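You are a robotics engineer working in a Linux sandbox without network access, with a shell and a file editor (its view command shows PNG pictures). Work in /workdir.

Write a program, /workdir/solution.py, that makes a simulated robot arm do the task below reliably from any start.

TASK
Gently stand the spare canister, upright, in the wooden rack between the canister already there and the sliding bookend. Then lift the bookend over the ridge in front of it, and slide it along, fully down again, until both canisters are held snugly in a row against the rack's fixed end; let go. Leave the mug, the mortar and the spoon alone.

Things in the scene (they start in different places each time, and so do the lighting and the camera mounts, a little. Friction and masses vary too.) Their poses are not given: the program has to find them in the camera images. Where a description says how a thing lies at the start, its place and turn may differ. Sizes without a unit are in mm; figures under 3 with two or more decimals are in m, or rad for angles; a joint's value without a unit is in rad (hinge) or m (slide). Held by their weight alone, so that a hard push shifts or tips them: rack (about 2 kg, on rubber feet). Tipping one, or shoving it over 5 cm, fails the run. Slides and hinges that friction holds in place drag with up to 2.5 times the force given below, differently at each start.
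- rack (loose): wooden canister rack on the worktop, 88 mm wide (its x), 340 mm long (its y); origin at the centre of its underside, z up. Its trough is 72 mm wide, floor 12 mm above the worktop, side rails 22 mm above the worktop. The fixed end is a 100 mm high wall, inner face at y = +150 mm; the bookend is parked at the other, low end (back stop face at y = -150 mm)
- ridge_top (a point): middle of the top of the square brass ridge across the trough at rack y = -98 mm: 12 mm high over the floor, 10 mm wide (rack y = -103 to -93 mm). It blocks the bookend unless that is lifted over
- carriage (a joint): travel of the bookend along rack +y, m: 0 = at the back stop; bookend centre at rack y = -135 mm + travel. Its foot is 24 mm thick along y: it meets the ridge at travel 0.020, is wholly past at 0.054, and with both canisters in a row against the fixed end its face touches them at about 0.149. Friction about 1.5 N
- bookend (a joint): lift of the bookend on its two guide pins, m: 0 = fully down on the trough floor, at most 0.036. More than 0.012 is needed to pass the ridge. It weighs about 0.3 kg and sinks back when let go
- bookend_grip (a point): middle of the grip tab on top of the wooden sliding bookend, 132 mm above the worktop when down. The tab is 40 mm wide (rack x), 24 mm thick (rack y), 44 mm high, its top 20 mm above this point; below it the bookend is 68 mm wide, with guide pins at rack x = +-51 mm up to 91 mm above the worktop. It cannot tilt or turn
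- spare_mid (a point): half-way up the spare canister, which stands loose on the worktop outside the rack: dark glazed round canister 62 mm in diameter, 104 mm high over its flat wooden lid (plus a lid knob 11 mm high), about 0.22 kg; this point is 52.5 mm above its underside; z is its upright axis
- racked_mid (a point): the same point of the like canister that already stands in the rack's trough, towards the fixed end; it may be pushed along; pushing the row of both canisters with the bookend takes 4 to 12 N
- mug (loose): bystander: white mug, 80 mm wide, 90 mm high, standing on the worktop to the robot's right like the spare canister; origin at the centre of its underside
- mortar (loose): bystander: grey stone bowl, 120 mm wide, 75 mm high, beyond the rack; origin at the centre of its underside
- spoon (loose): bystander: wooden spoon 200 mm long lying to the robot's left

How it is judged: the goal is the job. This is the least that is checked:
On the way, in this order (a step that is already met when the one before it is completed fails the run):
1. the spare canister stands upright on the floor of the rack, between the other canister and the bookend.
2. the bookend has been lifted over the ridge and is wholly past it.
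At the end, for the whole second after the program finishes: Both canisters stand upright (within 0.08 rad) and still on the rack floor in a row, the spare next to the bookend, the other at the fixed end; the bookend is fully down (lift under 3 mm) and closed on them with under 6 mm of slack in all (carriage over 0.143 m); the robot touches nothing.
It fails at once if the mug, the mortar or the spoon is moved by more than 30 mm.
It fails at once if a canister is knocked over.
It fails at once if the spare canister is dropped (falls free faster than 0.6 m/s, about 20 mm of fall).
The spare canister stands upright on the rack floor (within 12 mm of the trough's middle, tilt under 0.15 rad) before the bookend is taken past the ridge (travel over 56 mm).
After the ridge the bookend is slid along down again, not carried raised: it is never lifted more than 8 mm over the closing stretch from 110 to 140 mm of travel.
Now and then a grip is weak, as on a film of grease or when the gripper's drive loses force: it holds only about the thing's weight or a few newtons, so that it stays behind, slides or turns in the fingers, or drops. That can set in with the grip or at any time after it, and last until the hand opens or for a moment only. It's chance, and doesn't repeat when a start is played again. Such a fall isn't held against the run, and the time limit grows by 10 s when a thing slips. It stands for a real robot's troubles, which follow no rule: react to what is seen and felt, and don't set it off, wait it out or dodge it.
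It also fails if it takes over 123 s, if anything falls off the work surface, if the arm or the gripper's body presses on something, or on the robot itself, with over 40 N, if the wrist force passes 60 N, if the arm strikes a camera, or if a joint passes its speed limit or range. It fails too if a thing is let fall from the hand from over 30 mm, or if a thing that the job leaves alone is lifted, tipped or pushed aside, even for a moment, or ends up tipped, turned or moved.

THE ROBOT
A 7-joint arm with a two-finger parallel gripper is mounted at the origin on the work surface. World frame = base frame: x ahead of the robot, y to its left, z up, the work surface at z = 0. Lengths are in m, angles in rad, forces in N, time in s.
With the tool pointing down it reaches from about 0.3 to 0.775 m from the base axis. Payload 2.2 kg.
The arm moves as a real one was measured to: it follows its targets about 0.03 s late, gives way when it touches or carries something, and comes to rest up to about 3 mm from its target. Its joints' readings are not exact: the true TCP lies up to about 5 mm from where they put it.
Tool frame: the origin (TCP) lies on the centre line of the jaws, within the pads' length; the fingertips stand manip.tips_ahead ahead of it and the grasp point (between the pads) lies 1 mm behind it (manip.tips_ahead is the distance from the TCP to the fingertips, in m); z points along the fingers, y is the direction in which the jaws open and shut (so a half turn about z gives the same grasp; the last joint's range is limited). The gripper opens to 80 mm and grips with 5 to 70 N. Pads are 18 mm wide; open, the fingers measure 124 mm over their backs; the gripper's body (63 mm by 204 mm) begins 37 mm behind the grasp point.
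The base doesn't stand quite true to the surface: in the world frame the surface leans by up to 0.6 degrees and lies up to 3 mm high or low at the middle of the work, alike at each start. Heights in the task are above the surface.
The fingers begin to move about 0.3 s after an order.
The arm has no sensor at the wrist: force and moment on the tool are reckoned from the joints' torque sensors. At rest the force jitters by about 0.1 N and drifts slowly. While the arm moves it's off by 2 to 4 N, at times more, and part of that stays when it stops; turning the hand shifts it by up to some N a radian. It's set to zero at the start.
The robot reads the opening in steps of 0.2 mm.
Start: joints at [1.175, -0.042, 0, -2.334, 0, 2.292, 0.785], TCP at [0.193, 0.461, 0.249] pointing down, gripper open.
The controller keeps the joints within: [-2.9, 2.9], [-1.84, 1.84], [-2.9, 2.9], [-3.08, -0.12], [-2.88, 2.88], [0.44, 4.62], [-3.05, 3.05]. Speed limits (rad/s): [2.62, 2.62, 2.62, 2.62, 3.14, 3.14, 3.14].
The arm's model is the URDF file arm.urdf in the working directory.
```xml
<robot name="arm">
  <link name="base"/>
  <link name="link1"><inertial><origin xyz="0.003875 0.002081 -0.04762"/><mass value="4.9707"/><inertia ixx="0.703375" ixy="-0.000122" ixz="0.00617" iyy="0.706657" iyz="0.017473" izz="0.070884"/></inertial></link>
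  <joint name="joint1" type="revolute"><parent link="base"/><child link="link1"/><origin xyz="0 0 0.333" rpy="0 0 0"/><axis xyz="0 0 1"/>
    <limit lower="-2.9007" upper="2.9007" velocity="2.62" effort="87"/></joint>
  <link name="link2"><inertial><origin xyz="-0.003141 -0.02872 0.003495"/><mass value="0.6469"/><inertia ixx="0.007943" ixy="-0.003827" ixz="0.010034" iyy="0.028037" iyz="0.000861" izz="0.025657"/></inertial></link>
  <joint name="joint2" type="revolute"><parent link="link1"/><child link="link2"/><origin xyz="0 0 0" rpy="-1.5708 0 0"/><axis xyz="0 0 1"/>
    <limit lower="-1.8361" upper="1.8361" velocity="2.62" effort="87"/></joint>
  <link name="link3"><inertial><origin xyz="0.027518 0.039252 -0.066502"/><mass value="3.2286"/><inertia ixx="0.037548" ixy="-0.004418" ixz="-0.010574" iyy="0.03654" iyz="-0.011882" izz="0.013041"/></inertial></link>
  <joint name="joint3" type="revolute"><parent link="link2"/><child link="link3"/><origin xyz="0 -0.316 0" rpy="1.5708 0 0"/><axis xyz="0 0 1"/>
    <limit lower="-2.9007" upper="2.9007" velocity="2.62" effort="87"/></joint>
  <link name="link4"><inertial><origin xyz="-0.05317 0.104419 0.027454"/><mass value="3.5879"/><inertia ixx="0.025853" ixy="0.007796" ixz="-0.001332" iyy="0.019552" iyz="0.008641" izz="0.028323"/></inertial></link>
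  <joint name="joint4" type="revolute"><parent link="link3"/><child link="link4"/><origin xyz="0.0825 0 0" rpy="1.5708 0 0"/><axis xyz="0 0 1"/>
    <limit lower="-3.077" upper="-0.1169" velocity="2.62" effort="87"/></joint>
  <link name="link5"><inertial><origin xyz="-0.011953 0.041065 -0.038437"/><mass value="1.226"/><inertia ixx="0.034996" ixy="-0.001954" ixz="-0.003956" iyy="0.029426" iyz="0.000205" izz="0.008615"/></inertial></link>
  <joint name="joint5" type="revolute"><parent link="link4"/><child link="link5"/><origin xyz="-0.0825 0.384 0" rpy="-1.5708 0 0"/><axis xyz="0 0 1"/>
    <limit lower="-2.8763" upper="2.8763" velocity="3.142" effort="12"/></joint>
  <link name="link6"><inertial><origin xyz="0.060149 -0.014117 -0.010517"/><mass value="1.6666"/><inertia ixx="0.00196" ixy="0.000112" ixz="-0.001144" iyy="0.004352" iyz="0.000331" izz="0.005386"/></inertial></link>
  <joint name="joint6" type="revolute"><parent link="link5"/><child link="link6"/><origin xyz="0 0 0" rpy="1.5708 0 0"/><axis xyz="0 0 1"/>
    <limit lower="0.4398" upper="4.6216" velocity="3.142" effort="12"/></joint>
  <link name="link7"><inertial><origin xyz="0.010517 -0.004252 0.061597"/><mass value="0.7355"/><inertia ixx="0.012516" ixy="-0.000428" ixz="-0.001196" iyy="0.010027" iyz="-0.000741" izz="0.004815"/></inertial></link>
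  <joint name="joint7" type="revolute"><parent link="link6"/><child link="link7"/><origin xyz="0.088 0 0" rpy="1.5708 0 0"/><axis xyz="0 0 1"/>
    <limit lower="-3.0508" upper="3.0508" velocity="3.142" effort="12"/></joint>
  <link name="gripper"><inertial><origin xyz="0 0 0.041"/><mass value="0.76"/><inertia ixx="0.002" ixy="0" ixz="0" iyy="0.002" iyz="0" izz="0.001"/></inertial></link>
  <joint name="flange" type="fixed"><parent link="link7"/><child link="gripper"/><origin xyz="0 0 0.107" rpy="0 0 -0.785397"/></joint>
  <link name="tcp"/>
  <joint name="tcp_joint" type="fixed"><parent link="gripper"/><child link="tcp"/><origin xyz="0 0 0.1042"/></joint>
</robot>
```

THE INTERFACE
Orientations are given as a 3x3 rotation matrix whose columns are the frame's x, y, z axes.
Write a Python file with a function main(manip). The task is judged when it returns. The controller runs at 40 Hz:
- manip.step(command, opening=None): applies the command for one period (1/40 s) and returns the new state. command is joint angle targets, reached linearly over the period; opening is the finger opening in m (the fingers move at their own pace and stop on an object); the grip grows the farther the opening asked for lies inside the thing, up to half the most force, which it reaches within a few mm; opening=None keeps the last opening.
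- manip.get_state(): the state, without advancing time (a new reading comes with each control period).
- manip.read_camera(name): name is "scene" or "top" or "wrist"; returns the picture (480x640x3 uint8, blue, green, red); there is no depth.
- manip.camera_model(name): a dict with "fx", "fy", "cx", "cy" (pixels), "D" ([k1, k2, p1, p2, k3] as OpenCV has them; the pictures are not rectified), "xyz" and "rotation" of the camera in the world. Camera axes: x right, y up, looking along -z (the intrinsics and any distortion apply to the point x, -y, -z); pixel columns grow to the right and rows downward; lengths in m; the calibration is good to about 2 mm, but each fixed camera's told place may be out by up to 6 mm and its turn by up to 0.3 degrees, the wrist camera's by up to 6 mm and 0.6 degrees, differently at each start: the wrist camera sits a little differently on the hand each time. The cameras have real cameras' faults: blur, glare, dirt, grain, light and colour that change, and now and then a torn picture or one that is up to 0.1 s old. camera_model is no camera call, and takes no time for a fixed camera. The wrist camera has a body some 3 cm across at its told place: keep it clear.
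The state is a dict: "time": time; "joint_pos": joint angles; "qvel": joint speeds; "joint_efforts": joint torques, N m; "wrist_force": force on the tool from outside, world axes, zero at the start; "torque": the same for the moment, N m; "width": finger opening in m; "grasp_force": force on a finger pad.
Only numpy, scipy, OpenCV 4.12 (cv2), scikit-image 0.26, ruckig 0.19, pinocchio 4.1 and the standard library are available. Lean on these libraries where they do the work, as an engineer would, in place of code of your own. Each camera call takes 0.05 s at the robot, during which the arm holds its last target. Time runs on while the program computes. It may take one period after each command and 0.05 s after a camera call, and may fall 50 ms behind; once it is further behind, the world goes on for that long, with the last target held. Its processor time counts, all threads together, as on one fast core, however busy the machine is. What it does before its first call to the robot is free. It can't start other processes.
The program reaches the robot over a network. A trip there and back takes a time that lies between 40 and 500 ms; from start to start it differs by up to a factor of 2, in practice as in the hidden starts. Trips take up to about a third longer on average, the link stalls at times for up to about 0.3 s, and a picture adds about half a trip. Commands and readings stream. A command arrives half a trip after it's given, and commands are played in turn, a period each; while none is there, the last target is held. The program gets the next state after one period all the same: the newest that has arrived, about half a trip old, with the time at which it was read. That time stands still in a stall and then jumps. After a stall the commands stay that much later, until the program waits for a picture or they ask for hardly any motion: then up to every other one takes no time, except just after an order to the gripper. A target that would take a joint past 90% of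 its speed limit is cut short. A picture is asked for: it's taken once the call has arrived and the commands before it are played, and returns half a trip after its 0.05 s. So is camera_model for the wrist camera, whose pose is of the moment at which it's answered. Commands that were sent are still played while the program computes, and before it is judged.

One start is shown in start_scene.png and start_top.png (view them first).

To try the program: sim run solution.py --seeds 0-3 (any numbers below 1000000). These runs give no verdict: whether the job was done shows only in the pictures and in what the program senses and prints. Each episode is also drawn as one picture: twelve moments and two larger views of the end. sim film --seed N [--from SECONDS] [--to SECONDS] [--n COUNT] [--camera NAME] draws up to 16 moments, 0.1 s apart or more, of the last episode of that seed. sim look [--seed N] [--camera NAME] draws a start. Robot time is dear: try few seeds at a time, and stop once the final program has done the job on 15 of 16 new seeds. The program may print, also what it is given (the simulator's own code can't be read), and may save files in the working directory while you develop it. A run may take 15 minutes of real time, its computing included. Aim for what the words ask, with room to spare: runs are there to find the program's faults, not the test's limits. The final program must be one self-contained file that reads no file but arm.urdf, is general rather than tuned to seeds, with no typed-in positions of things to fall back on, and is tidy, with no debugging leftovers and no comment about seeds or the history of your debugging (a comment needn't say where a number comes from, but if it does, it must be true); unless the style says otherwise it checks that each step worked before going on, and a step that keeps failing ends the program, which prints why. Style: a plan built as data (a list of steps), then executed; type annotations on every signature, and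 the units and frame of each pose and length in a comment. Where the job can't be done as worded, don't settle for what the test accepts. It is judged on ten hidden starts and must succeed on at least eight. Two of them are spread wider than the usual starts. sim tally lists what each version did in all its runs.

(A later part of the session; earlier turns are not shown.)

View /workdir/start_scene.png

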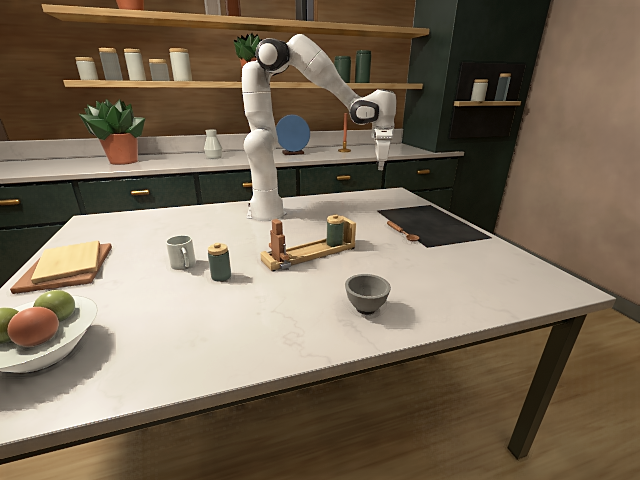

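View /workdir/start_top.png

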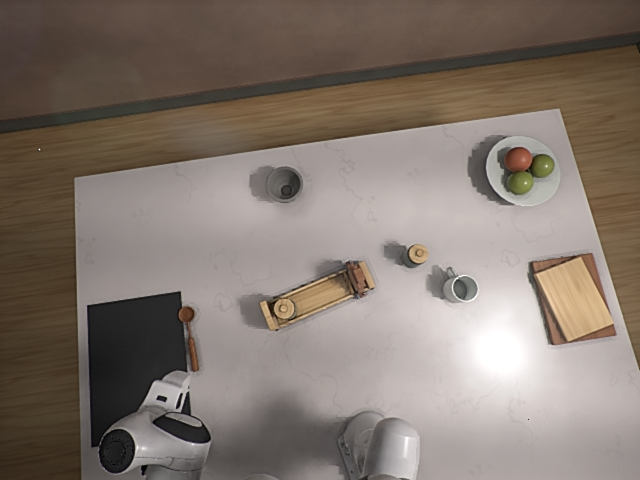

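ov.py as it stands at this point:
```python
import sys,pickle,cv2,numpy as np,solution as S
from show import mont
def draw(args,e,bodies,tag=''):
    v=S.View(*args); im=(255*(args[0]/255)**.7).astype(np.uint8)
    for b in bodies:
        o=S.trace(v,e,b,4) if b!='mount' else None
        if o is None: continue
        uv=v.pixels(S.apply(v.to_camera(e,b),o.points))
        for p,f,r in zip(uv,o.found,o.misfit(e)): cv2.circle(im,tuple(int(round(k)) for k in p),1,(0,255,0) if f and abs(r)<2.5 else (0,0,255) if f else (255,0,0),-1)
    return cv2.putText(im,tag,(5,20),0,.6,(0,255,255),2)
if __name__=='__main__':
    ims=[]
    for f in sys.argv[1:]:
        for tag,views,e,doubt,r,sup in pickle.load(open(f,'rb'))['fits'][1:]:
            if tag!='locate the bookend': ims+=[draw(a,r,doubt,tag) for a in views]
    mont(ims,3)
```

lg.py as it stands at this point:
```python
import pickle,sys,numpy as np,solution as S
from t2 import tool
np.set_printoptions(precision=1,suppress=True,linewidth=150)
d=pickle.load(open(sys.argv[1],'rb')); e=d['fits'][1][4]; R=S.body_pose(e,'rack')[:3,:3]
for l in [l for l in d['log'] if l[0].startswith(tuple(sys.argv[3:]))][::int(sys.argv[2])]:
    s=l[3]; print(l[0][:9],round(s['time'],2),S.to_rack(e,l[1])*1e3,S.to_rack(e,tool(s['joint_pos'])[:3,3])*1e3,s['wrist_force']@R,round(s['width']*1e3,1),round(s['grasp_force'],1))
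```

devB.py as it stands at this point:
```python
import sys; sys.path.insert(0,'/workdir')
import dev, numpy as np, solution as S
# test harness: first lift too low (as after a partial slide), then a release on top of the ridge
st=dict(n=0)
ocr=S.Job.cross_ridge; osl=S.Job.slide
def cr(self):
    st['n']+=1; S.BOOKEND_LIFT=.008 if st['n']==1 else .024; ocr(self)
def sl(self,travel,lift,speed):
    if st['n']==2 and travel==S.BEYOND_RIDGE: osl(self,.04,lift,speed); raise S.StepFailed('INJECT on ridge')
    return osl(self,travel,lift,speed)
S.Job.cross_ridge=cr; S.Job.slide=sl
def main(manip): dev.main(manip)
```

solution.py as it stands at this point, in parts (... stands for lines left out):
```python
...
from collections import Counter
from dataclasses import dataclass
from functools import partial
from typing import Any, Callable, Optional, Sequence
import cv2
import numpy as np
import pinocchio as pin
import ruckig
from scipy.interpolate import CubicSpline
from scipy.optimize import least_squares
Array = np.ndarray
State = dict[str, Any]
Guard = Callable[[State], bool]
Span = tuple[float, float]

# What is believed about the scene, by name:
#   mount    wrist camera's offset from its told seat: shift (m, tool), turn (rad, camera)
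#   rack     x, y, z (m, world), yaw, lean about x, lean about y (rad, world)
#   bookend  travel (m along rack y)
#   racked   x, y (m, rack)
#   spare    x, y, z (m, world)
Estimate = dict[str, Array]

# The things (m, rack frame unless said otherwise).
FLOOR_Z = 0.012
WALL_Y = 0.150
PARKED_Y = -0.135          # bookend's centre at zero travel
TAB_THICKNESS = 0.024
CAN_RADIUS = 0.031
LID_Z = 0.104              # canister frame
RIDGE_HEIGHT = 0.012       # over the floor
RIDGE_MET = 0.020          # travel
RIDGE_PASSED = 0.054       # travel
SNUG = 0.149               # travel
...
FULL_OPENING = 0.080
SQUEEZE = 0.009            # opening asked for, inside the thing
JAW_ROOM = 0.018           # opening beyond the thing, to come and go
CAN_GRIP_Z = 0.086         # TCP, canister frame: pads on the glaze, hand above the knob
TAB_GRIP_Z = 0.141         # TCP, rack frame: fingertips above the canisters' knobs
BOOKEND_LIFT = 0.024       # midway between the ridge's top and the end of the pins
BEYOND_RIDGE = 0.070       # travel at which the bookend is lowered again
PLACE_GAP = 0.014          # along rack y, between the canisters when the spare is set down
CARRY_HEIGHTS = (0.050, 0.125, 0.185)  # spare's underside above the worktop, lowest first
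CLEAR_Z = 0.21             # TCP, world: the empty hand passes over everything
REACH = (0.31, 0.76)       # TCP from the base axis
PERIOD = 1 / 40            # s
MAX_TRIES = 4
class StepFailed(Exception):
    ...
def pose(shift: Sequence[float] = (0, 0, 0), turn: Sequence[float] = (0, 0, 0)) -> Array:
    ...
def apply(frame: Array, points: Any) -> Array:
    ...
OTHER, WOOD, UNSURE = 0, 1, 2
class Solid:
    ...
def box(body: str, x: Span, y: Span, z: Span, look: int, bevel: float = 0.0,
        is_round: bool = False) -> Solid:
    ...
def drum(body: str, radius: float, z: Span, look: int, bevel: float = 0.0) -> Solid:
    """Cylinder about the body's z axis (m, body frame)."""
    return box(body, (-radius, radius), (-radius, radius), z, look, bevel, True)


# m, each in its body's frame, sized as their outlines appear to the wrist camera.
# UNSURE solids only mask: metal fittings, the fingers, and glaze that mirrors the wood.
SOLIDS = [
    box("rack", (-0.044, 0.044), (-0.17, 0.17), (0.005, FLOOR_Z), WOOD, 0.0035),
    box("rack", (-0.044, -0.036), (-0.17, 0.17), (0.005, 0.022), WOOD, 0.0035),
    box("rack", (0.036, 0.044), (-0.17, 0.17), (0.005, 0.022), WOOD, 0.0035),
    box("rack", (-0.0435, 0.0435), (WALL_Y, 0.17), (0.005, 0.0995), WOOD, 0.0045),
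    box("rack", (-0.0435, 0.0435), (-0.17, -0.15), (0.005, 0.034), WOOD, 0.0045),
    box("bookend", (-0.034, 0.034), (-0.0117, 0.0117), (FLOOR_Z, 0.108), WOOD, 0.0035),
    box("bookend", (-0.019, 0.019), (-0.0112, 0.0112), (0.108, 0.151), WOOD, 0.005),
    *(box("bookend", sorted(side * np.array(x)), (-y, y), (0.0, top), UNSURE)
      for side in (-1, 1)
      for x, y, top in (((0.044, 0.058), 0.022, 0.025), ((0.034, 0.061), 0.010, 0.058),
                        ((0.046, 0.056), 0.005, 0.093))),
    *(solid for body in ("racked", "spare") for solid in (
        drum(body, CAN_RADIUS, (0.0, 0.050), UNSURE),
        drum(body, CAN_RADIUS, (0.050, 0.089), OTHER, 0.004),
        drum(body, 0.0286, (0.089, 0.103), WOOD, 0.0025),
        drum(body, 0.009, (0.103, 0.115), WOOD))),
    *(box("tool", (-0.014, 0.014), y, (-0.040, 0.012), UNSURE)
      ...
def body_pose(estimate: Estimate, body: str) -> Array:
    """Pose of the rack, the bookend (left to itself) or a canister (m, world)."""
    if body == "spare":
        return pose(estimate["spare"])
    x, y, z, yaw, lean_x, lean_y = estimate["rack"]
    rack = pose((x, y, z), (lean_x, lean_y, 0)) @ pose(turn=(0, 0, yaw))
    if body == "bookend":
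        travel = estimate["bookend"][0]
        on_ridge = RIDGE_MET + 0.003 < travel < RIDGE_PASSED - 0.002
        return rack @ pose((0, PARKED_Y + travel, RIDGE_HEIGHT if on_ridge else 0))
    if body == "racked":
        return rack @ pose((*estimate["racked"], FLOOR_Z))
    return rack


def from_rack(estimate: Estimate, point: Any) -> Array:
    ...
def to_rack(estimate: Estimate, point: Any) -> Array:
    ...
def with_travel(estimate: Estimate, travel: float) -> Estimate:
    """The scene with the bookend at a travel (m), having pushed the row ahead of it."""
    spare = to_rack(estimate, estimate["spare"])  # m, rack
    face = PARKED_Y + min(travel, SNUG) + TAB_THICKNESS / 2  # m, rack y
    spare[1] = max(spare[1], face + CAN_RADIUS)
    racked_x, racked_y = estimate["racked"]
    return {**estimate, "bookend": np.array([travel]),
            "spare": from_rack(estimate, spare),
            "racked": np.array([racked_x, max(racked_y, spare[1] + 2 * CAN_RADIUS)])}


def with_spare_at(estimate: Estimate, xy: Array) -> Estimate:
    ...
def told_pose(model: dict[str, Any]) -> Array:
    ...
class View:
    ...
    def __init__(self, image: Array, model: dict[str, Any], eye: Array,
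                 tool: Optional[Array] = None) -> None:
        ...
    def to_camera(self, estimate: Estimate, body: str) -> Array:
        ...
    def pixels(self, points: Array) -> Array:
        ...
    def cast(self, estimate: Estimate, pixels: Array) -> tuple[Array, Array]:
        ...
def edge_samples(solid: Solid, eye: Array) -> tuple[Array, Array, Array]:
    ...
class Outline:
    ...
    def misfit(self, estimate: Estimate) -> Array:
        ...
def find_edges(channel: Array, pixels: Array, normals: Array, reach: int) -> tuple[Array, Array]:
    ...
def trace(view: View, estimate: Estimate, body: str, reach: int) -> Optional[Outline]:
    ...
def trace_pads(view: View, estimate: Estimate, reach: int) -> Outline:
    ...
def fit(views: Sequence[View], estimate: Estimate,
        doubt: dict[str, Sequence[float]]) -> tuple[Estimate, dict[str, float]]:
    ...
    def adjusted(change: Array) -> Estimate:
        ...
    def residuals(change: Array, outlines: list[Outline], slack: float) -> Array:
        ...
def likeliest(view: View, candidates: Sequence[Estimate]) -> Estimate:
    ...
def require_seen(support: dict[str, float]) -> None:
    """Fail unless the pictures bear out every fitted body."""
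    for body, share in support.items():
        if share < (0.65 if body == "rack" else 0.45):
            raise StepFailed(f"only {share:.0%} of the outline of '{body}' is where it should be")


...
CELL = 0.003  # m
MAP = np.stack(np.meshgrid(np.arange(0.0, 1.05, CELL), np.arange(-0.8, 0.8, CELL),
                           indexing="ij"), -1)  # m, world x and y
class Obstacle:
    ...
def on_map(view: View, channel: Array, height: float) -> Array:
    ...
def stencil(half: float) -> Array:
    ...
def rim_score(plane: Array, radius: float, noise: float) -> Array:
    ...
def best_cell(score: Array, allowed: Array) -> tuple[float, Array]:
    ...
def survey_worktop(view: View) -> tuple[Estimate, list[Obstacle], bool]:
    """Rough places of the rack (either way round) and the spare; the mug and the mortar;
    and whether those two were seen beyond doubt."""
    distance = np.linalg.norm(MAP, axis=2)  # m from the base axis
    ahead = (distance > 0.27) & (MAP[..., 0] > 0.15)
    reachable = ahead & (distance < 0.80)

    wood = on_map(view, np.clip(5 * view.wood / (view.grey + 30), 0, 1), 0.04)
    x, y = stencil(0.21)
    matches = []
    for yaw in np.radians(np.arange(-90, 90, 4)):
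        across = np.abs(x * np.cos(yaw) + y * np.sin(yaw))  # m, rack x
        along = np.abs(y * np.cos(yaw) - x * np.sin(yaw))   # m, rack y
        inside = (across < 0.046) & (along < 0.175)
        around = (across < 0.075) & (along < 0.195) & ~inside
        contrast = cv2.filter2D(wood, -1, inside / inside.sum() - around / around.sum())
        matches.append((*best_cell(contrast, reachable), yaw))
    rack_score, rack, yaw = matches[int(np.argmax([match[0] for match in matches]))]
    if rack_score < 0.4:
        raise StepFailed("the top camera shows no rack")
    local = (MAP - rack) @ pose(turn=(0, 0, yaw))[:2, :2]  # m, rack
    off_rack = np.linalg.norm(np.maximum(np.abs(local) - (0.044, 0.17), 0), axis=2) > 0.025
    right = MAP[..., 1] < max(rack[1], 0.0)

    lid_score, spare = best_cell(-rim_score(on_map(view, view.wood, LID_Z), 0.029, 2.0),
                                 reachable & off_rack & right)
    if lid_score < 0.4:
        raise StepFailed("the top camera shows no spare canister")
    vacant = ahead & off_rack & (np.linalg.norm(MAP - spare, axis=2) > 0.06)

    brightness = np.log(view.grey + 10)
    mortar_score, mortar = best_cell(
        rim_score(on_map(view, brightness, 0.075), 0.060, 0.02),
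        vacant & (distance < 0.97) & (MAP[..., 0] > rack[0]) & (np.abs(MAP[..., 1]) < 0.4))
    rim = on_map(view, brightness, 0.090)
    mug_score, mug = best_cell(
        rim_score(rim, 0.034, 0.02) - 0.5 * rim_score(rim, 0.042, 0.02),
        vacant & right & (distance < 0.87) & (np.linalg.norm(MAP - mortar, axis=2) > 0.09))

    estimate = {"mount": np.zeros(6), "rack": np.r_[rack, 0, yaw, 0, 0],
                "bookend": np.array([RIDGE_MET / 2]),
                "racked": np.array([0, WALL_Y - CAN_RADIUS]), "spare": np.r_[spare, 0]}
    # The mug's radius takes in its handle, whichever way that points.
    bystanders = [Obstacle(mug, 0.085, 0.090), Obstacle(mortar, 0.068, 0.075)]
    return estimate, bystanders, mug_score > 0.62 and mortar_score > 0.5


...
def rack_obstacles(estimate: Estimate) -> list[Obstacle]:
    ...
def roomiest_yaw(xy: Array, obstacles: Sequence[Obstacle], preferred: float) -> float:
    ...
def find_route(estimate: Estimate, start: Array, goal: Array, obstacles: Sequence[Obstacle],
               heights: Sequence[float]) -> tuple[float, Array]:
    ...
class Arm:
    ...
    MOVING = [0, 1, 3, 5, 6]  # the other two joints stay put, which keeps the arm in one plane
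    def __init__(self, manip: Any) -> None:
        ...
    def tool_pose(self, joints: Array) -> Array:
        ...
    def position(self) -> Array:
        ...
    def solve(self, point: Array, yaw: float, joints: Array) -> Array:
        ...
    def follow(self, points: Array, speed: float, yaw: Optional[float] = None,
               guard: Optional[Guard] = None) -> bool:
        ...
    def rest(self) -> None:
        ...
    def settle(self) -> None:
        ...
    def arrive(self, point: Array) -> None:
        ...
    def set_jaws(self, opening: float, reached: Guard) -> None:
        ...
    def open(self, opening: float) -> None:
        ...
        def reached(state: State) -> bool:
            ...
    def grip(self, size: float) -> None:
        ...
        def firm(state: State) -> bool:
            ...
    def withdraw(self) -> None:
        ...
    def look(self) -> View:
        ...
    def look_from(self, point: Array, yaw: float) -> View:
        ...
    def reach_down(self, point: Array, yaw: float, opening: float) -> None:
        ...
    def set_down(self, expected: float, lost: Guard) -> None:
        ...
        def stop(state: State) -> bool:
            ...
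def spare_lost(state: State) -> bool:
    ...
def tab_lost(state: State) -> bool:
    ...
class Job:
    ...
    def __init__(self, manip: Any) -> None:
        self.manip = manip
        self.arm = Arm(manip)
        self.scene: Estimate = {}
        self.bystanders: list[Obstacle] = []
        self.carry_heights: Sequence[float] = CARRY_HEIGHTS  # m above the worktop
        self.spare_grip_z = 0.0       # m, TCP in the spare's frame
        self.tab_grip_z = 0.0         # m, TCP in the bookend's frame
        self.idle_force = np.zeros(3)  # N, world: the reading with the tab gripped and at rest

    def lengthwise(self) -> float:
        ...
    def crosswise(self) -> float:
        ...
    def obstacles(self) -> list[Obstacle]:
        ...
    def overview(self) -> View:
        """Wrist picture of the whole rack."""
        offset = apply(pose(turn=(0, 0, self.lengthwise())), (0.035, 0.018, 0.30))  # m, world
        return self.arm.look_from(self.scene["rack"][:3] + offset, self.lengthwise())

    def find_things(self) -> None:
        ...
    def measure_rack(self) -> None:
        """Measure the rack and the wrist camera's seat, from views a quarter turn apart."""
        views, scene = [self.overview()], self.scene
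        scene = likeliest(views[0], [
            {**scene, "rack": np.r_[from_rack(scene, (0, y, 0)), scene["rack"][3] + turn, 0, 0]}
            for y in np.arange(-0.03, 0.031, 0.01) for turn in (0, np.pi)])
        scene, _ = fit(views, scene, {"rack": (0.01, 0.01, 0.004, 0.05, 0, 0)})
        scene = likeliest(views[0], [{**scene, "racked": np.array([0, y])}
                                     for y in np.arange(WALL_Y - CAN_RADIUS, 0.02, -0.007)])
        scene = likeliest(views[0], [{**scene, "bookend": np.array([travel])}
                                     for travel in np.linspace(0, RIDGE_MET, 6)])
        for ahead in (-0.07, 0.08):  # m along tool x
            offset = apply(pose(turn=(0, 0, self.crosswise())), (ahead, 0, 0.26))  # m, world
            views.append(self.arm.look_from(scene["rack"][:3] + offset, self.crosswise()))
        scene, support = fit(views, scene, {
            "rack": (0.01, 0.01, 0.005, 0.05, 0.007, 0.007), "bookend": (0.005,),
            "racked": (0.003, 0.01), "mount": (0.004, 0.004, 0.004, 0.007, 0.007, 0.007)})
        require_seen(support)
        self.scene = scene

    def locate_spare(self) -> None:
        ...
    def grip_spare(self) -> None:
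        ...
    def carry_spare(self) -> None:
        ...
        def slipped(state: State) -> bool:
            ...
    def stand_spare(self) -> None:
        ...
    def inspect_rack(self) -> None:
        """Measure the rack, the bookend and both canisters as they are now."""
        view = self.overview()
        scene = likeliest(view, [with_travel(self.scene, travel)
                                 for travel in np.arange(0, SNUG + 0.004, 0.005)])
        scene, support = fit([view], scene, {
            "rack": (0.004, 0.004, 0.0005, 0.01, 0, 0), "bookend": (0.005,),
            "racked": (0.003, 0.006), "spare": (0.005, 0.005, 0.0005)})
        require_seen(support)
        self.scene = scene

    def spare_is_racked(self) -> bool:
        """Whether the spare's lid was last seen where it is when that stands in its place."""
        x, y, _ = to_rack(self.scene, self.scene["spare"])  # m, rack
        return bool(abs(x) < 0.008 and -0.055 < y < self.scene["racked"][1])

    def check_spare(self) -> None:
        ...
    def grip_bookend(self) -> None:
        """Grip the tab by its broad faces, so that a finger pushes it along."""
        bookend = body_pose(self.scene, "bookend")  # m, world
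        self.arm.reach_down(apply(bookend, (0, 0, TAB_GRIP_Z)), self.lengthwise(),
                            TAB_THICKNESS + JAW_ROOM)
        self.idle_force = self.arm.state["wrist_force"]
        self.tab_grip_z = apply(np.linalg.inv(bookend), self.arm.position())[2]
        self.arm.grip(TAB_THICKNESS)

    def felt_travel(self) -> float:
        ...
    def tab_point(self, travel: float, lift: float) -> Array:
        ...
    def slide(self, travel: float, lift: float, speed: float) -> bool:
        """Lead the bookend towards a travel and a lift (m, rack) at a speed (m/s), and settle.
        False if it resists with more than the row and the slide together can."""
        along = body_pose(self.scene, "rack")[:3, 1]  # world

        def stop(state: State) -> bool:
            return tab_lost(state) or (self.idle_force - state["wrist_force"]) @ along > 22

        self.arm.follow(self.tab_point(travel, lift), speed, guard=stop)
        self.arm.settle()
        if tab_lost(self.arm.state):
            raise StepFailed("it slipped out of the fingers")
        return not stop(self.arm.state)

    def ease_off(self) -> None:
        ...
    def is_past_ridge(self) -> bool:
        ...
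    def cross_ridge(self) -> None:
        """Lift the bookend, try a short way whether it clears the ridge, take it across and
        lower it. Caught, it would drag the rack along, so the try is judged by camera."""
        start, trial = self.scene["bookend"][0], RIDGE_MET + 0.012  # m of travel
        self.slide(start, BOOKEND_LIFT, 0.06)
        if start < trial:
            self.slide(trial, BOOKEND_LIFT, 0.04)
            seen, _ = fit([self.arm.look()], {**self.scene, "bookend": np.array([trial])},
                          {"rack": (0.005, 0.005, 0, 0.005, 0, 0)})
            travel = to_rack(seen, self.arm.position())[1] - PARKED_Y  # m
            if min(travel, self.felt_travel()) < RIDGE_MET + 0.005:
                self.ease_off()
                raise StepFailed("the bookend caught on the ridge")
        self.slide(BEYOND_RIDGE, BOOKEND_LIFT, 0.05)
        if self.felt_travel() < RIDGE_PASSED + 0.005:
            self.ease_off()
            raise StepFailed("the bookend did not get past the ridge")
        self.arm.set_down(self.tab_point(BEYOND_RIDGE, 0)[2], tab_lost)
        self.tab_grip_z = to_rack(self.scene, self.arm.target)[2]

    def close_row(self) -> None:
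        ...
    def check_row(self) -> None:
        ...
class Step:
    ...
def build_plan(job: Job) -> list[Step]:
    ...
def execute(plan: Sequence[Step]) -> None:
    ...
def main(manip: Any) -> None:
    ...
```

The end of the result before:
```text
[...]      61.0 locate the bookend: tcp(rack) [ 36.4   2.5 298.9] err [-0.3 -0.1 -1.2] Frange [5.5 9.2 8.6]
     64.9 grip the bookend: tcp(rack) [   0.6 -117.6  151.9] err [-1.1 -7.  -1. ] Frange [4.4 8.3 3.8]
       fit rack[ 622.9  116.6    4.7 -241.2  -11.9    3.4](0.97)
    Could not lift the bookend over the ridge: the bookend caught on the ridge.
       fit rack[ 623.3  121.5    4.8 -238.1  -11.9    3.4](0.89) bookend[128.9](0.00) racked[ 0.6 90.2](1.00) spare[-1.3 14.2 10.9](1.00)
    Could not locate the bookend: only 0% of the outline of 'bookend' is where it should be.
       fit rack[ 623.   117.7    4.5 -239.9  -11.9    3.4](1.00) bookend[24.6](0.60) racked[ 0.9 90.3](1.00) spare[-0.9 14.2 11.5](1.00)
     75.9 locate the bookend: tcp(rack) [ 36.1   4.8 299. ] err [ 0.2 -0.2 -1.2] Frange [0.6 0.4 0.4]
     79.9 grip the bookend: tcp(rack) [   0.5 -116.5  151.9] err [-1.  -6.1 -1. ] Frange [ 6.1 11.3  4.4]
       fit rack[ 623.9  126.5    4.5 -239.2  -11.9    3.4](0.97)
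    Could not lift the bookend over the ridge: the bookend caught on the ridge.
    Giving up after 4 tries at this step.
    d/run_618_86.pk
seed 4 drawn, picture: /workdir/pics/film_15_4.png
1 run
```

```bash
cd /workdir; python3 - <<'E'
import pickle,cv2,numpy as np
from ov import *
ims=[]
F=pickle.load(open('d/run_595_53.pk','rb'))['fits']; print([f[0] for f in F])
for k in (1,5,8,11,12): ims+=[draw(a,F[k][4],F[k][3],F[k][0]) for a in F[k][1]]
F=pickle.load(open('d/run_618_86.pk','rb'))['fits']
for k in (5,6): ims+=[draw(a,F[k][4],F[k][3],F[k][0]) for a in F[k][1]]
mont(ims,3)
E
python3 lg.py d/run_595_53.pk 5 carry | head -24
```

View /workdir/m.png

```text
['measure the rack', 'measure the rack', 'locate the spare', 'locate the spare', 'locate the spare', 'locate the spare', 'locate the spare', 'check the spare', 'locate the bookend', 'locate the bookend', 'lift the bookend over the ridge', 'check the row']
carry the 16.58 [-119.2 -491.3   85.3] [-118.9 -491.9   84.5] [-1.8  0.   0.6] 61.3 35.0
carry the 16.7 [-119.2 -491.4   87.3] [-118.9 -491.9   84.5] [-1.7 -0.   0.4] 61.5 26.7
carry the 16.8 [-119.2 -491.4   96.1] [-118.9 -491.9   84.5] [-1.8  0.   0.6] 61.5 20.7
carry the 16.93 [-119.3 -491.5  110.3] [-118.9 -491.9   84.5] [-1.8 -0.   0.5] 61.5 20.6
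carry the 17.02 [-119.3 -491.6  123.8] [-118.9 -491.9   84.5] [-1.7 -0.1  0.6] 61.5 20.6
carry the 17.19 [-119.3 -491.6  130.8] [-118.9 -491.9   84.5] [-1.3 -0.1 -1.6] 61.5 20.6
carry the 17.32 [-119.3 -491.6  131.9] [-118.7 -492.1   88.9] [-1.7 -0.4 -4.3] 61.5 20.6
carry the 17.45 [-119.3 -491.6  131.9] [-118.  -492.8  104.4] [-0.7 -0.1 -4.5] 57.3 20.6
carry the 17.55 [-119.3 -491.6  131.9] [-118.2 -492.8  119. ] [ 0.5  0.3 -0.9] 54.1 0.0
carry the 25.6 [-117.1 -491.7   86.3] [-117.  -492.4   85.2] [-1.1  0.3  0.8] 61.3 35.0
carry the 25.73 [-117.1 -491.7   90.7] [-117.  -492.4   85.2] [-1.   0.3  0.8] 61.3 35.0
carry the 25.86 [-117.2 -491.8  102.1] [-117.  -492.4   85.2] [-1.1  0.4  0.8] 61.3 35.0
carry the 25.98 [-117.2 -491.9  116.8] [-117.  -492.4   85.2] [-1.   0.4  0.8] 61.3 35.0
carry the 26.11 [-117.3 -491.9  127.8] [-117.  -492.4   85.4] [-1.1  0.  -2.2] 61.3 35.0
carry the 26.23 [-117.3 -492.   131.7] [-116.6 -492.7   91.4] [-0.6  0.5 -4.9] 61.3 35.0
carry the 26.36 [-117.3 -492.   131.9] [-116.3 -493.1  105.3] [-0.1  0.7 -2.3] 61.3 35.0
carry the 26.48 [-117.3 -492.   131.9] [-116.5 -493.   116.8] [-0.2  0.5 -3.2] 61.3 35.0
carry the 26.59 [-117.3 -492.   131.9] [-116.7 -493.   128.2] [-0.5 -0.2 -2.5] 61.3 35.0
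carry the 27.11 [-117.6 -490.   131.9] [-117.9 -492.1  130.4] [ 0.2  0.2 -2.5] 61.3 35.0
carry the 27.27 [-119.8 -478.1  132. ] [-117.9 -492.1  130.4] [ 0.5 -0.2 -2.4] 61.3 35.0
carry the 27.39 [-123.7 -455.9  132.1] [-117.9 -492.1  130.4] [ 0.6 -0.  -2.6] 61.3 35.0
carry the 27.52 [-127.8 -431.2  132.2] [-117.9 -492.1  130.4] [ 0.6 -0.1 -2.6] 61.3 35.0
carry the 27.62 [-131.5 -406.5  132.3] [-117.9 -490.9  130. ] [ 0.3 -2.2 -1.5] 61.3 35.0
carry the 27.78 [-134.8 -381.7  132.4] [-120.2 -472.7  128.9] [ 0.5 -3.2 -2. ] 61.3 35.0
Traceback (most recent call last):
  File "<stdin>", line 5, in <module>
IndexError: list index out of range
```

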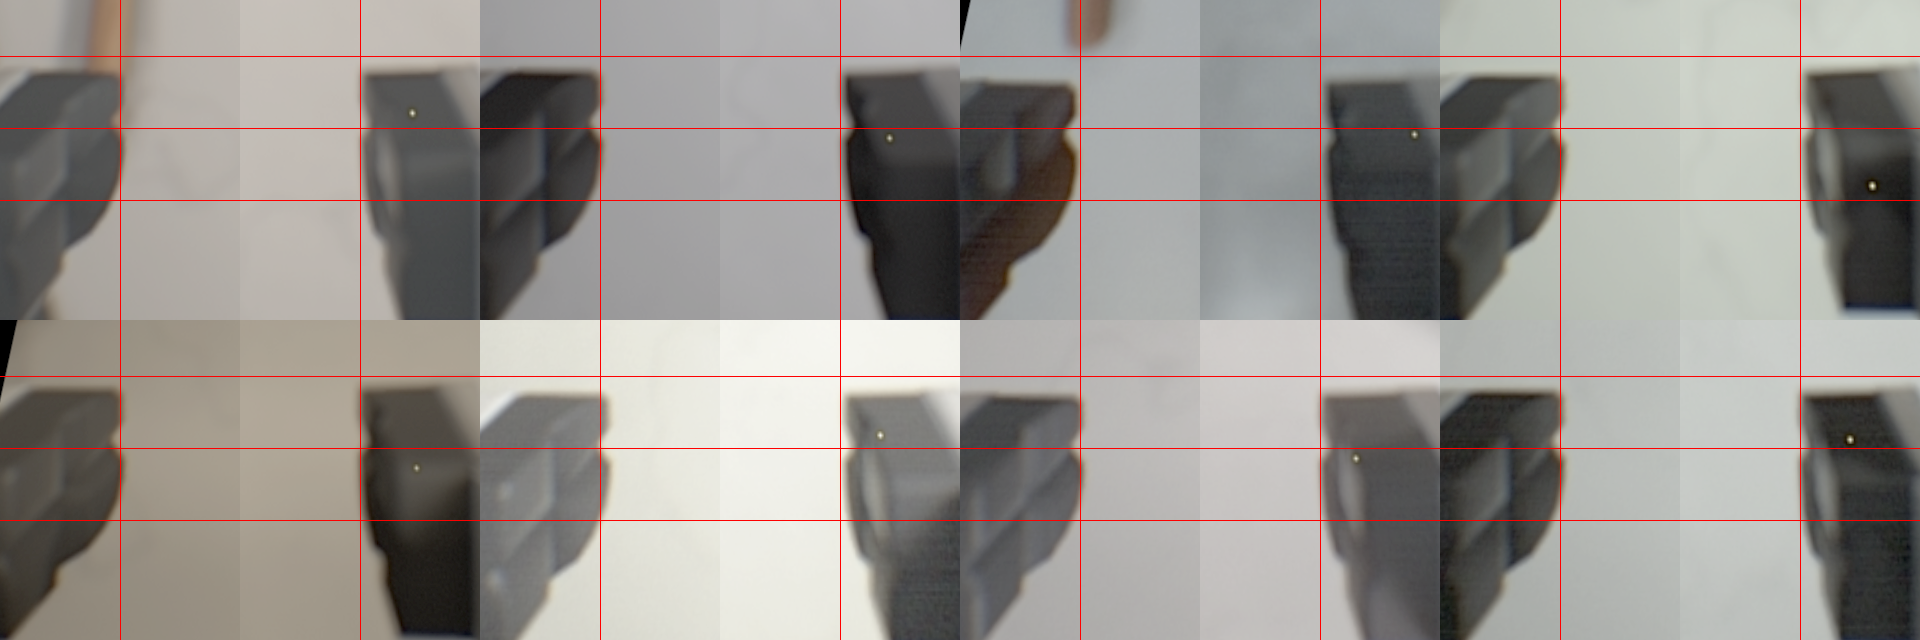

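```bash
cd /workdir; python3 - <<'E'
import pickle,cv2,numpy as np
from ov import *
ims=[]
F=pickle.load(open('d/run_595_53.pk','rb'))['fits']
for k in (1,5,8,10,11): ims+=[draw(a,F[k][4],F[k][3],F[k][0]) for a in F[k][1]]
F=pickle.load(open('d/run_618_86.pk','rb'))['fits']
for k in (5,6): ims+=[draw(a,F[k][4],F[k][3],F[k][0]) for a in F[k][1]]
mont(ims,3)
E
```

View /workdir/m.png

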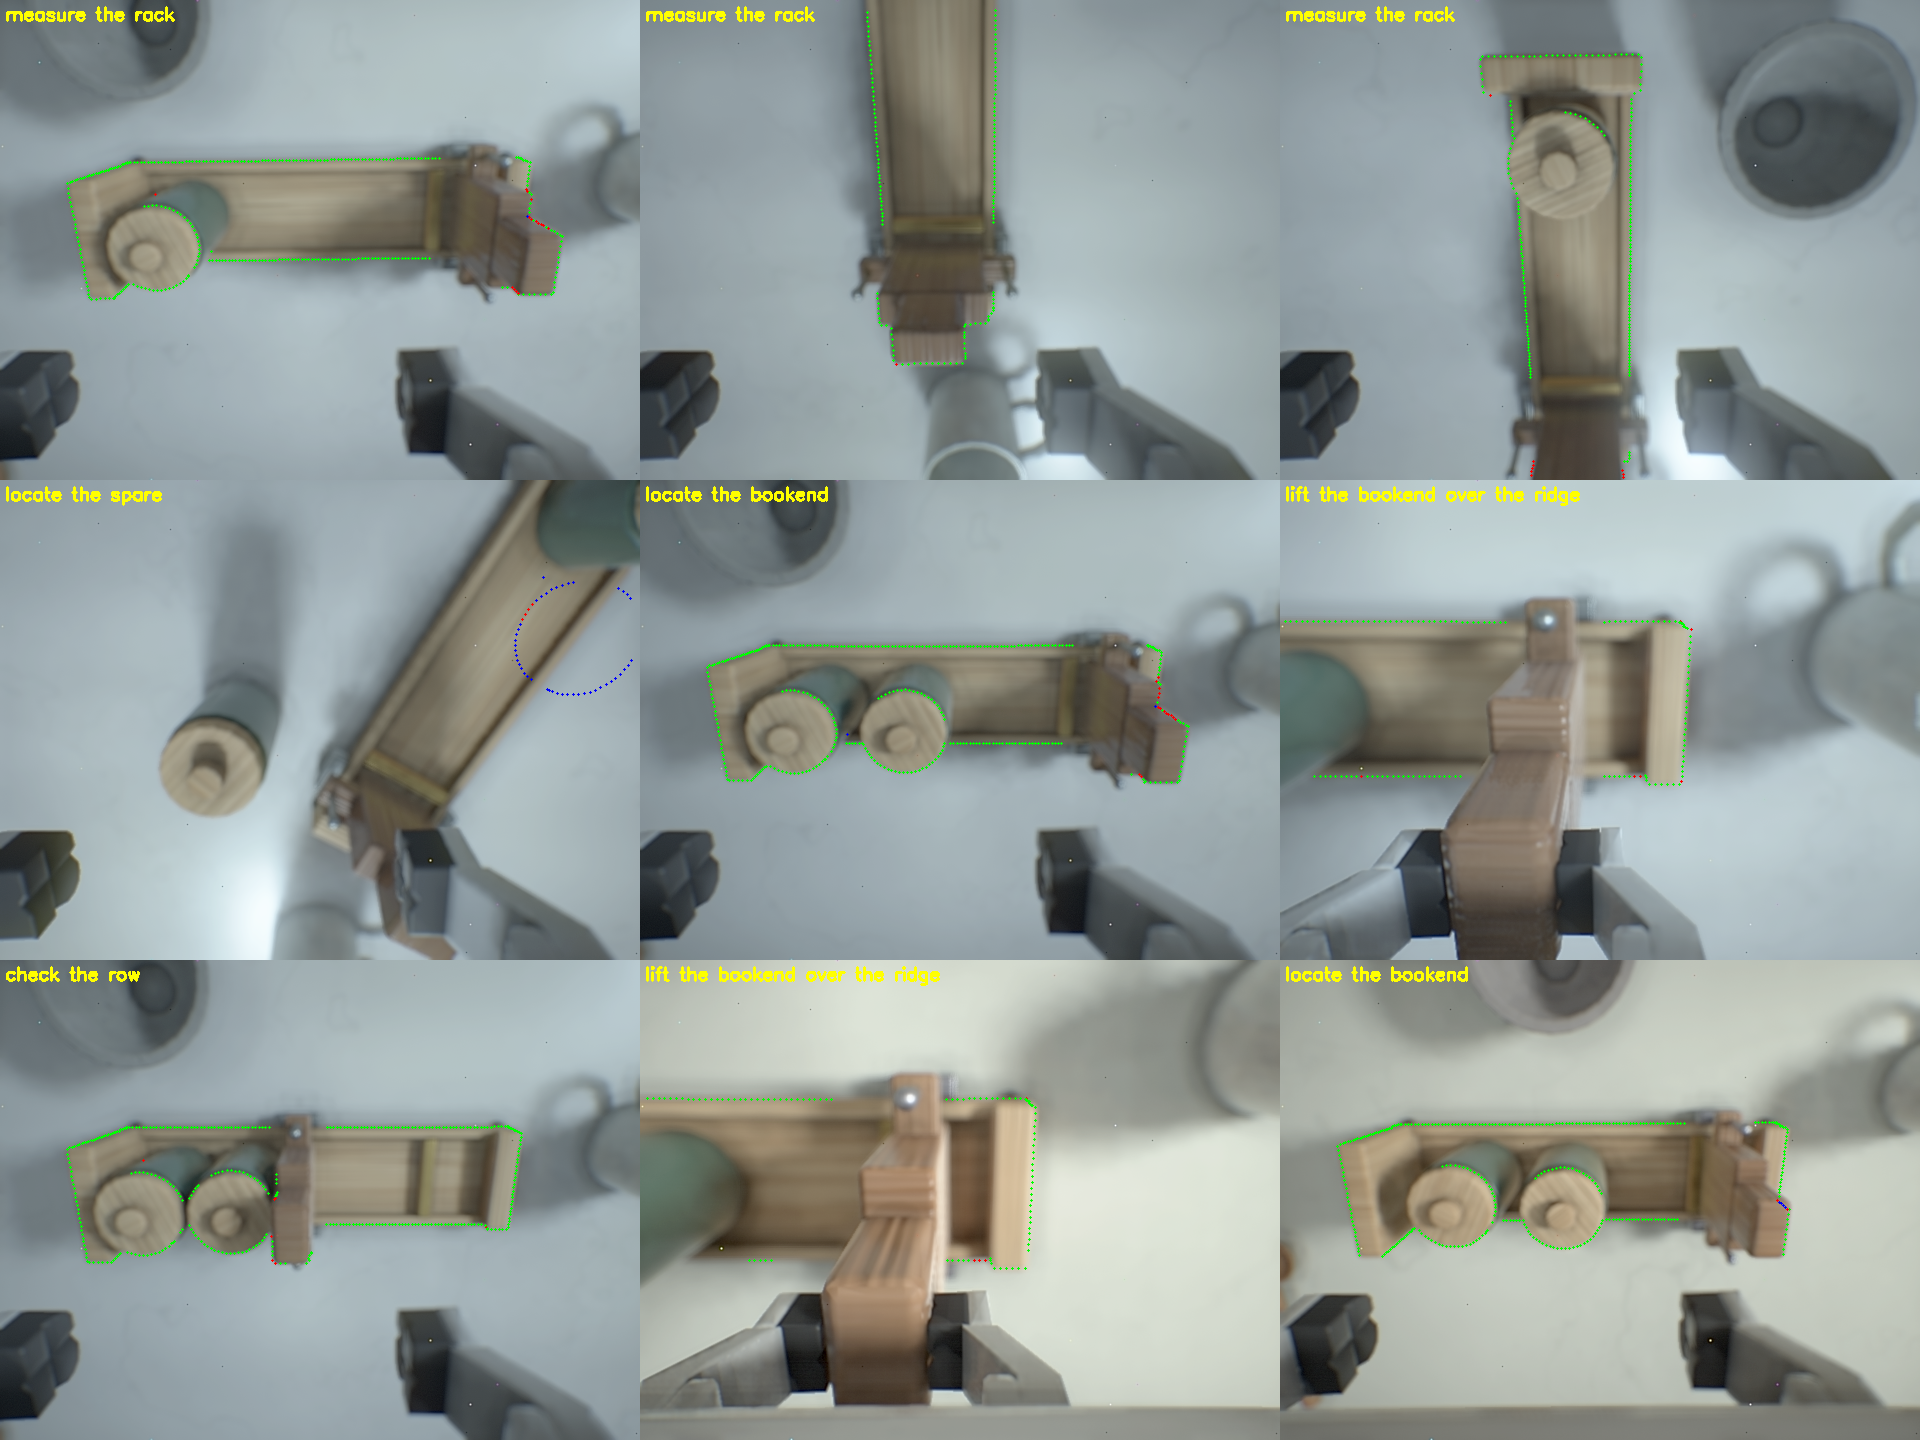

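```bash
cd /workdir; python3 - <<'E'
s=open('solution.py').read()
def rep(a,b):
    global s
    assert s.count(a)==1,(s.count(a),a); s=s.replace(a,b)
rep("#   bookend  travel (m along rack y)","#   bookend  travel (m along rack y), lift (m along rack z)")
rep("the bookend (left to itself) or","the bookend or")
rep('''        travel = estimate["bookend"][0]
        on_ridge = RIDGE_MET + 0.003 < travel < RIDGE_PASSED - 0.002
        return rack @ pose((0, PARKED_Y + travel, RIDGE_HEIGHT if on_ridge else 0))''','''        travel, lift = estimate["bookend"]
        return rack @ pose((0, PARKED_Y + travel, lift))''')
rep('''    """The scene with the bookend at a travel (m), having pushed the row ahead of it."""''','''    """The scene with the bookend down at a travel (m), having pushed the row ahead of it."""''')
rep('''    return {**estimate, "bookend": np.array([travel]),''','''    return {**estimate, "bookend": np.array([travel, 0]),''')
rep("np.array([RIDGE_MET / 2])","np.array([RIDGE_MET / 2, 0])")
rep('''[{**scene, "bookend": np.array([travel])}''','''[{**scene, "bookend": np.array([travel, 0])}''')
rep('''0.007, 0.007), "bookend": (0.005,),''','''0.007, 0.007), "bookend": (0.005, 0),''')
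rep('''box("tool", (-0.014, 0.014), y, (-0.040, 0.012), UNSURE)''','''box("tool", (-0.009, 0.009), y, (-0.040, 0.008), UNSURE)''')
rep("(0.035, 0.018, 0.30)","(0.028, 0.018, 0.30)")
rep('(0.65 if body == "rack" else 0.45)','(0.65 if body == "rack" else 0.4)')
i=s.index("        view = self.overview()\n        scene = likeliest(view, [with_travel"); j=s.index("    def spare_is_racked")
s=s[:i]+'''        view, old = self.overview(), self.scene
        scene, _ = fit([view], old, {"rack": (0.01, 0.01, 0, 0.02, 0, 0)})
        scene["spare"] = from_rack(scene, to_rack(old, old["spare"]))
        travels = np.arange(old["bookend"][0], min(self.farthest_travel, SNUG) + 0.005, 0.005)
        scene = likeliest(view, [with_travel(scene, travel)
                                 for travel in (old["bookend"][0], *travels)])
        doubt = {"rack": (0.004, 0.004, 0.0005, 0.01, 0, 0), "bookend": (0.005, 0),
                 "racked": (0.003, 0.006), "spare": (0.005, 0.005, 0.0005)}
        scene, support = fit([view], scene, doubt)
        if self.farthest_travel > RIDGE_MET and scene["bookend"][0] < RIDGE_PASSED:
            perched, backing = fit([view], {**scene, "bookend": scene["bookend"] + (0, RIDGE_HEIGHT)},
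                                   doubt)
            if backing["bookend"] > support["bookend"] and perched["bookend"][0] > RIDGE_MET:
                scene, support = perched, backing
        require_seen(support)
        self.scene = scene

'''+s[j:]
rep('''        self.tab_grip_z = 0.0         # m, TCP in the bookend's frame''','''        self.tab_grip_z = 0.0         # m, TCP in the rack's frame with the bookend at rest
        self.farthest_travel = 0.0    # m, the most the bookend has been led towards''')
rep('''        bookend = body_pose(self.scene, "bookend")  # m, world
        self.arm.reach_down(apply(bookend, (0, 0, TAB_GRIP_Z)), self.lengthwise(),
                            TAB_THICKNESS + JAW_ROOM)''','''        point = from_rack(self.scene, (0, PARKED_Y + self.scene["bookend"][0], TAB_GRIP_Z))
        self.arm.reach_down(point, self.lengthwise(), TAB_THICKNESS + JAW_ROOM)''')
rep("apply(np.linalg.inv(bookend), self.arm.position())[2]","to_rack(self.scene, self.arm.position())[2]")
rep('''        self.arm.follow(self.tab_point(travel, lift), speed, guard=stop)''','''        self.farthest_travel = max(self.farthest_travel, travel)
        self.arm.follow(self.tab_point(travel, lift), speed, guard=stop)''')
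rep('''        start, trial = self.scene["bookend"][0], RIDGE_MET + 0.012  # m of travel''','''        start, rest_lift = self.scene["bookend"]  # m; it may have been left on the ridge
        trial = RIDGE_MET + 0.010  # m of travel''')
rep('''            seen, _ = fit([self.arm.look()], {**self.scene, "bookend": np.array([trial])},
                          {"rack": (0.005, 0.005, 0, 0.005, 0, 0)})''','''            raised = {**self.scene, "bookend": np.array([trial, BOOKEND_LIFT])}
            seen, _ = fit([self.arm.look()], raised, {"rack": (0.005, 0.005, 0, 0.005, 0, 0)})''')
rep("< RIDGE_MET + 0.005:","< RIDGE_MET + 0.0035:")
rep("self.tab_point(BEYOND_RIDGE, 0)[2]","self.tab_point(BEYOND_RIDGE, -rest_lift)[2]")
open('solution.py','w').write(s)
E
sim run devB.py --seeds 4; python3 lg.py d/run_618_86.pk 8 lift | head -40
```

```text
seed 4: ran (86.63 s, 2.14 s of it while the program computed)
  peaks (forces smoothed over 0.04 s; joint_speed as a share of its limit): {'wrist_N': 10.27, 'joint_speed': 0.56}
  printed:
      3.0 find the things: tcp(rack) [-492.8  254.8  248.6] err [0. 0. 0.] Frange [0 0 0]
       fit rack[ 618.2   86.6   -2.  -249.5    0.     0. ](0.95)
       fit rack[ 618.4   85.3    4.4 -249.3  -11.6    3.5](0.98) bookend[8.5 0. ](0.81) racked[ 1.  90.3](1.00) mount[-1.   0.7 -6.3  4.1  0.5  1.3]
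     11.0 measure the rack: tcp(rack) [ -0.2  78.1 253.4] err [ 0.9 -0.2 -1.2] Frange [ 6.7 11.5  3.5]
       fit spare[ 498.5 -187.     6. ](1.00)
     13.4 locate the spare: tcp(rack) [ -56.3 -293.3  231. ] err [ 0.3 -0.3 -1. ] Frange [ 5.2 12.1  2.2]
     16.9 grip the spare: tcp(rack) [ -49.3 -294.5   83.3] err [-0.2  0.1 -0.7] Frange [2.2 2.5 4.9]
     22.2 carry the spare: tcp(rack) [  0.5  14.1 132.8] err [ 0.4 -0.4 -2.5] Frange [3.8 5.5 6.3]
     29.9 stand the spare in the rack: tcp(rack) [  1.3  14.8 106.5] err [  1.3  -0.2 -99.3] Frange [ 2.6  3.  10.7]
       fit rack[ 619.1   87.2    4.4 -246.3  -11.6    3.5](1.00)
       fit rack[ 619.    87.2    4.5 -246.6  -11.6    3.5](1.00) bookend[8.5 0. ](1.00) racked[ 0.9 90.4](1.00) spare[-0.8 14.4 11.8](1.00)
     32.5 check the spare: tcp(rack) [ 27.3  11.9 299.1] err [-0.5 -0.4 -1. ] Frange [2.4 3.6 5.5]
       fit rack[ 619.1   87.     4.5 -245.7  -11.6    3.5](1.00)
       fit rack[ 619.    86.9    4.7 -246.2  -11.6    3.5](1.00) bookend[8.8 0. ](1.00) racked[ 0.9 90.5](0.98) spare[-0.9 14.5 11.6](1.00)
     34.2 locate the bookend: tcp(rack) [ 27.3  13.8 299.2] err [-0.7 -0.6 -0.8] Frange [0.3 0.5 0.2]
     38.2 grip the bookend: tcp(rack) [   0.1 -127.   139.9] err [-0.1 -0.8 -1.1] Frange [ 4.5 11.2  6.8]
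       fit rack[ 619.8   93.2    4.7 -245.4  -11.6    3.5](0.98)
    Could not lift the bookend over the ridge: the bookend caught on the ridge.
       fit rack[ 620.2   94.2    4.7 -245.2  -11.6    3.5](0.99)
       fit rack[ 620.2   94.3    4.7 -245.   -11.6    3.5](1.00) bookend[19.4  0. ](1.00) racked[ 0.8 90.4](1.00) spare[-1.  14.5 11.5](1.00)
       fit rack[ 620.3   94.4    4.6 -244.6  -11.6    3.5](1.00) bookend[24.7 12. ](0.36) racked[ 0.8 90.3](1.00) spare[-1.  14.4 11.5](1.00)
     47.6 locate the bookend: tcp(rack) [ 28.6   6.4 298.9] err [ 0.1 -0.5 -1.2] Frange [3.1 7.3 5.3]
     51.8 grip the bookend: tcp(rack) [   0.2 -117.4  139.9] err [-0.2 -1.8 -1. ] Frange [3.6 5.2 5.2]
       fit rack[ 619.8   93.5    4.7 -246.2  -11.6    3.5](0.98)
    Could not lift the bookend over the ridge: INJECT on ridge.
       fit rack[ 620.4   94.5    4.7 -244.6  -11.6    3.5](1.00)
       fit rack[ 620.4   94.8    4.4 -244.5  -11.6    3.5](0.99) bookend[33.2  0. ](0.40) racked[ 0.7 90.3](0.98) spare[-1.1 14.3 11.7](1.00)
       fit rack[ 620.4   94.8    4.2 -244.5  -11.6    3.5](0.99) bookend[38.3 12. ](1.00) racked[ 0.7 90.3](0.98) spare[-1.1 14.3 11.8](1.00)
     62.4 locate the bookend: tcp(rack) [ 28.   13.4 299.4] err [ 0.1 -0.5 -1.2] Frange [3.5 5.8 4.7]
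     66.6 grip the bookend: tcp(rack) [ -0.1 -97.2 139.8] err [-0.2 -0.4 -1.2] Frange [2.8 4.8 5.2]
     74.8 lift the bookend over the ridge: tcp(rack) [ -0.  -66.4 127.9] err [-0.5 -1.8 -0. ] Frange [ 4.7  8.8 12.2]
     80.3 close the row: tcp(rack) [  0.4  12.4 128.7] err [-0.  -1.5  0.8] Frange [3.9 8.5 6.5]
     83.0 let go: tcp(rack) [ -0.3  13.4 127.6] err [ -0.4  -0.5 -78.3] Frange [3.8 9.5 3.7]
       fit rack[ 620.9   95.2    4.2 -246.7  -11.6    3.5](0.89)
       fit rack[ 620.8   95.1    4.7 -247.   -11.6    3.5](0.99) bookend[146.4   0. ](0.96) racked[  0.4 118.9](0.94) spare[-0.8 57.9 11.3](1.00)
    The row is closed, with the bookend at 146.4 mm of travel.
     85.0 check the row: tcp(rack) [ 27.9  13.7 298.8] err [ 0.4 -0.5 -0.9] Frange [2.7 2.9 7.1]
    d/run_618_86.pk
seed 4 drawn, picture: /workdir/pics/film_16_4.png
1 run
lift the  38.26 [   0.6 -124.5  141.3] [   0.7 -125.4  140.2] [-0.2  4.8  0.5] 23.9 35.0
lift the  38.46 [   0.6 -124.5  144.1] [   0.7 -125.2  140.2] [0.3 3.3 0.8] 23.9 35.0
lift the  38.67 [   0.6 -124.5  148.1] [   0.7 -125.2  140.2] [0.2 3.2 0.9] 23.9 35.0
lift the  38.83 [   0.6 -124.5  148.2] [   0.7 -125.2  140.2] [0.1 3.3 0.5] 23.9 35.0
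lift the  39.57 [   0.6 -124.5  148.2] [   0.5 -125.3  146. ] [ 0.5  4.  -4.1] 23.9 35.0
lift the  39.75 [   0.5 -122.3  148.2] [   0.5 -125.4  146. ] [ 0.6  4.  -4.1] 23.9 35.0
lift the  39.99 [   0.5 -115.1  148.2] [   0.6 -125.3  146. ] [ 0.5  4.  -4. ] 23.9 35.0
lift the  40.19 [   0.5 -107.3  148.2] [   0.5 -125.3  146. ] [ 0.5  3.8 -4. ] 23.9 35.0
lift the  40.4 [   0.5 -103.4  148.2] [   0.4 -123.6  146.1] [ 2.1  0.1 -4. ] 23.9 35.0
lift the  40.58 [   0.5 -103.3  148.2] [   0.4 -116.9  146.3] [ 3.2  0.5 -2.4] 23.9 35.0
lift the  40.8 [   0.5 -103.3  148.2] [   0.2 -113.2  146.3] [ 1.4 -5.1 -2. ] 23.9 35.0
lift the  41.48 [   0.5 -103.3  148.2] [  -0.1 -107.7  146.4] [ 0.5 -2.  -2.7] 23.9 35.0
lift the  42.46 [   0.5 -103.4  148.2] [  -0.1 -107.7  146.4] [ 0.6 -2.  -2.4] 23.9 35.0
lift the  42.7 [   0.5 -105.5  148.2] [  -0.1 -107.7  146.4] [ 0.7 -2.1 -2.4] 23.9 35.0
lift the  51.79 [   0.  -106.4  141.4] [   0.3 -108.2  140.3] [-0.3  4.3  0.8] 23.9 34.9
lift the  51.93 [   0.  -106.4  144.6] [   0.2 -107.9  140.3] [0.  2.5 0.9] 23.9 34.9
lift the  52.21 [   0.  -106.4  155.3] [   0.2 -107.9  140.3] [0.  2.7 0.9] 23.9 35.0
lift the  52.39 [   0.  -106.4  163.5] [   0.2 -108.   140.3] [0.1 2.6 0.6] 23.9 35.0
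lift the  52.58 [   0.  -106.4  164.3] [   0.3 -107.9  141.5] [ 0.2  2.9 -4.2] 23.9 34.9
lift the  52.75 [   0.  -106.4  164.3] [   0.2 -108.1  152.8] [ 1.5  3.2 -4.6] 23.9 35.0
lift the  53.53 [   0.  -105.8  164.3] [   0.1 -108.1  161.7] [ 0.9  3.2 -4.7] 23.9 35.0
lift the  53.76 [  -0.  -100.6  164.3] [   0.1 -108.2  161.7] [ 0.9  3.2 -4.7] 23.9 35.0
lift the  53.91 [ -0.  -96.1 164.3] [   0.1 -108.1  161.7] [ 0.8  3.2 -4.8] 23.9 35.0
lift the  54.11 [ -0.  -95.8 164.3] [   0.1 -108.1  161.7] [ 0.8  2.9 -4.8] 23.9 35.0
lift the  54.31 [ -0.  -95.8 164.3] [   0.  -107.1  161.8] [ 2.   0.2 -5. ] 23.9 35.0
lift the  55.14 [ -0.  -95.8 164.3] [ -0.  -98.1 162.4] [ 1.7  1.3 -2.6] 23.9 35.0
lift the  56.19 [ -0.  -95.7 164.3] [ -0.  -98.1 162.4] [ 1.8  1.4 -2.7] 23.9 35.0
lift the  56.3 [ -0.  -91.7 164.3] [ -0.  -98.1 162.4] [ 1.7  1.4 -2.6] 23.9 35.0
lift the  56.49 [ -0.1 -86.3 164.3] [ -0.  -98.1 162.4] [ 1.8  1.4 -2.7] 23.9 35.0
lift the  56.66 [ -0.1 -85.8 164.3] [ -0.  -98.1 162.4] [ 1.8  1.3 -2.7] 23.9 35.0
lift the  57.01 [ -0.1 -85.8 164.3] [ -0.  -96.3 162.4] [ 2.1  0.  -2.3] 23.9 35.0
lift the  66.71 [ -0. -87. 142.] [ -0.1 -87.5 139.8] [-0.3  4.1  1.8] 23.9 35.0
lift the  66.94 [ -0.  -87.  150.5] [ -0.1 -87.5 139.8] [-0.1  4.1  1.8] 23.9 35.0
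lift the  67.12 [ -0. -87. 161.] [ -0.1 -87.5 139.8] [-0.2  4.   1.9] 23.9 34.9
lift the  67.29 [ -0.  -87.  163.8] [ -0.  -87.5 139.9] [ 0.2  4.2 -0.9] 23.9 35.0
lift the  67.47 [ -0.  -87.  163.8] [ -0.  -87.5 143.6] [-1.1  4.6 -5.4] 23.9 35.0
lift the  68.22 [ -0.  -86.9 163.8] [ -0.2 -87.7 161.1] [ 0.7  4.9 -4. ] 23.9 35.0
lift the  68.45 [ -0.  -82.5 163.8] [ -0.2 -87.7 161.1] [ 0.6  4.9 -3.9] 23.9 35.0
lift the  68.64 [ -0.1 -72.9 163.8] [ -0.2 -87.7 161.1] [ 0.7  5.  -3.9] 23.9 35.0
lift the  68.82 [ -0.1 -62.9 163.8] [ -0.2 -87.6 161.1] [ 0.8  3.9 -4. ] 23.9 35.0
```

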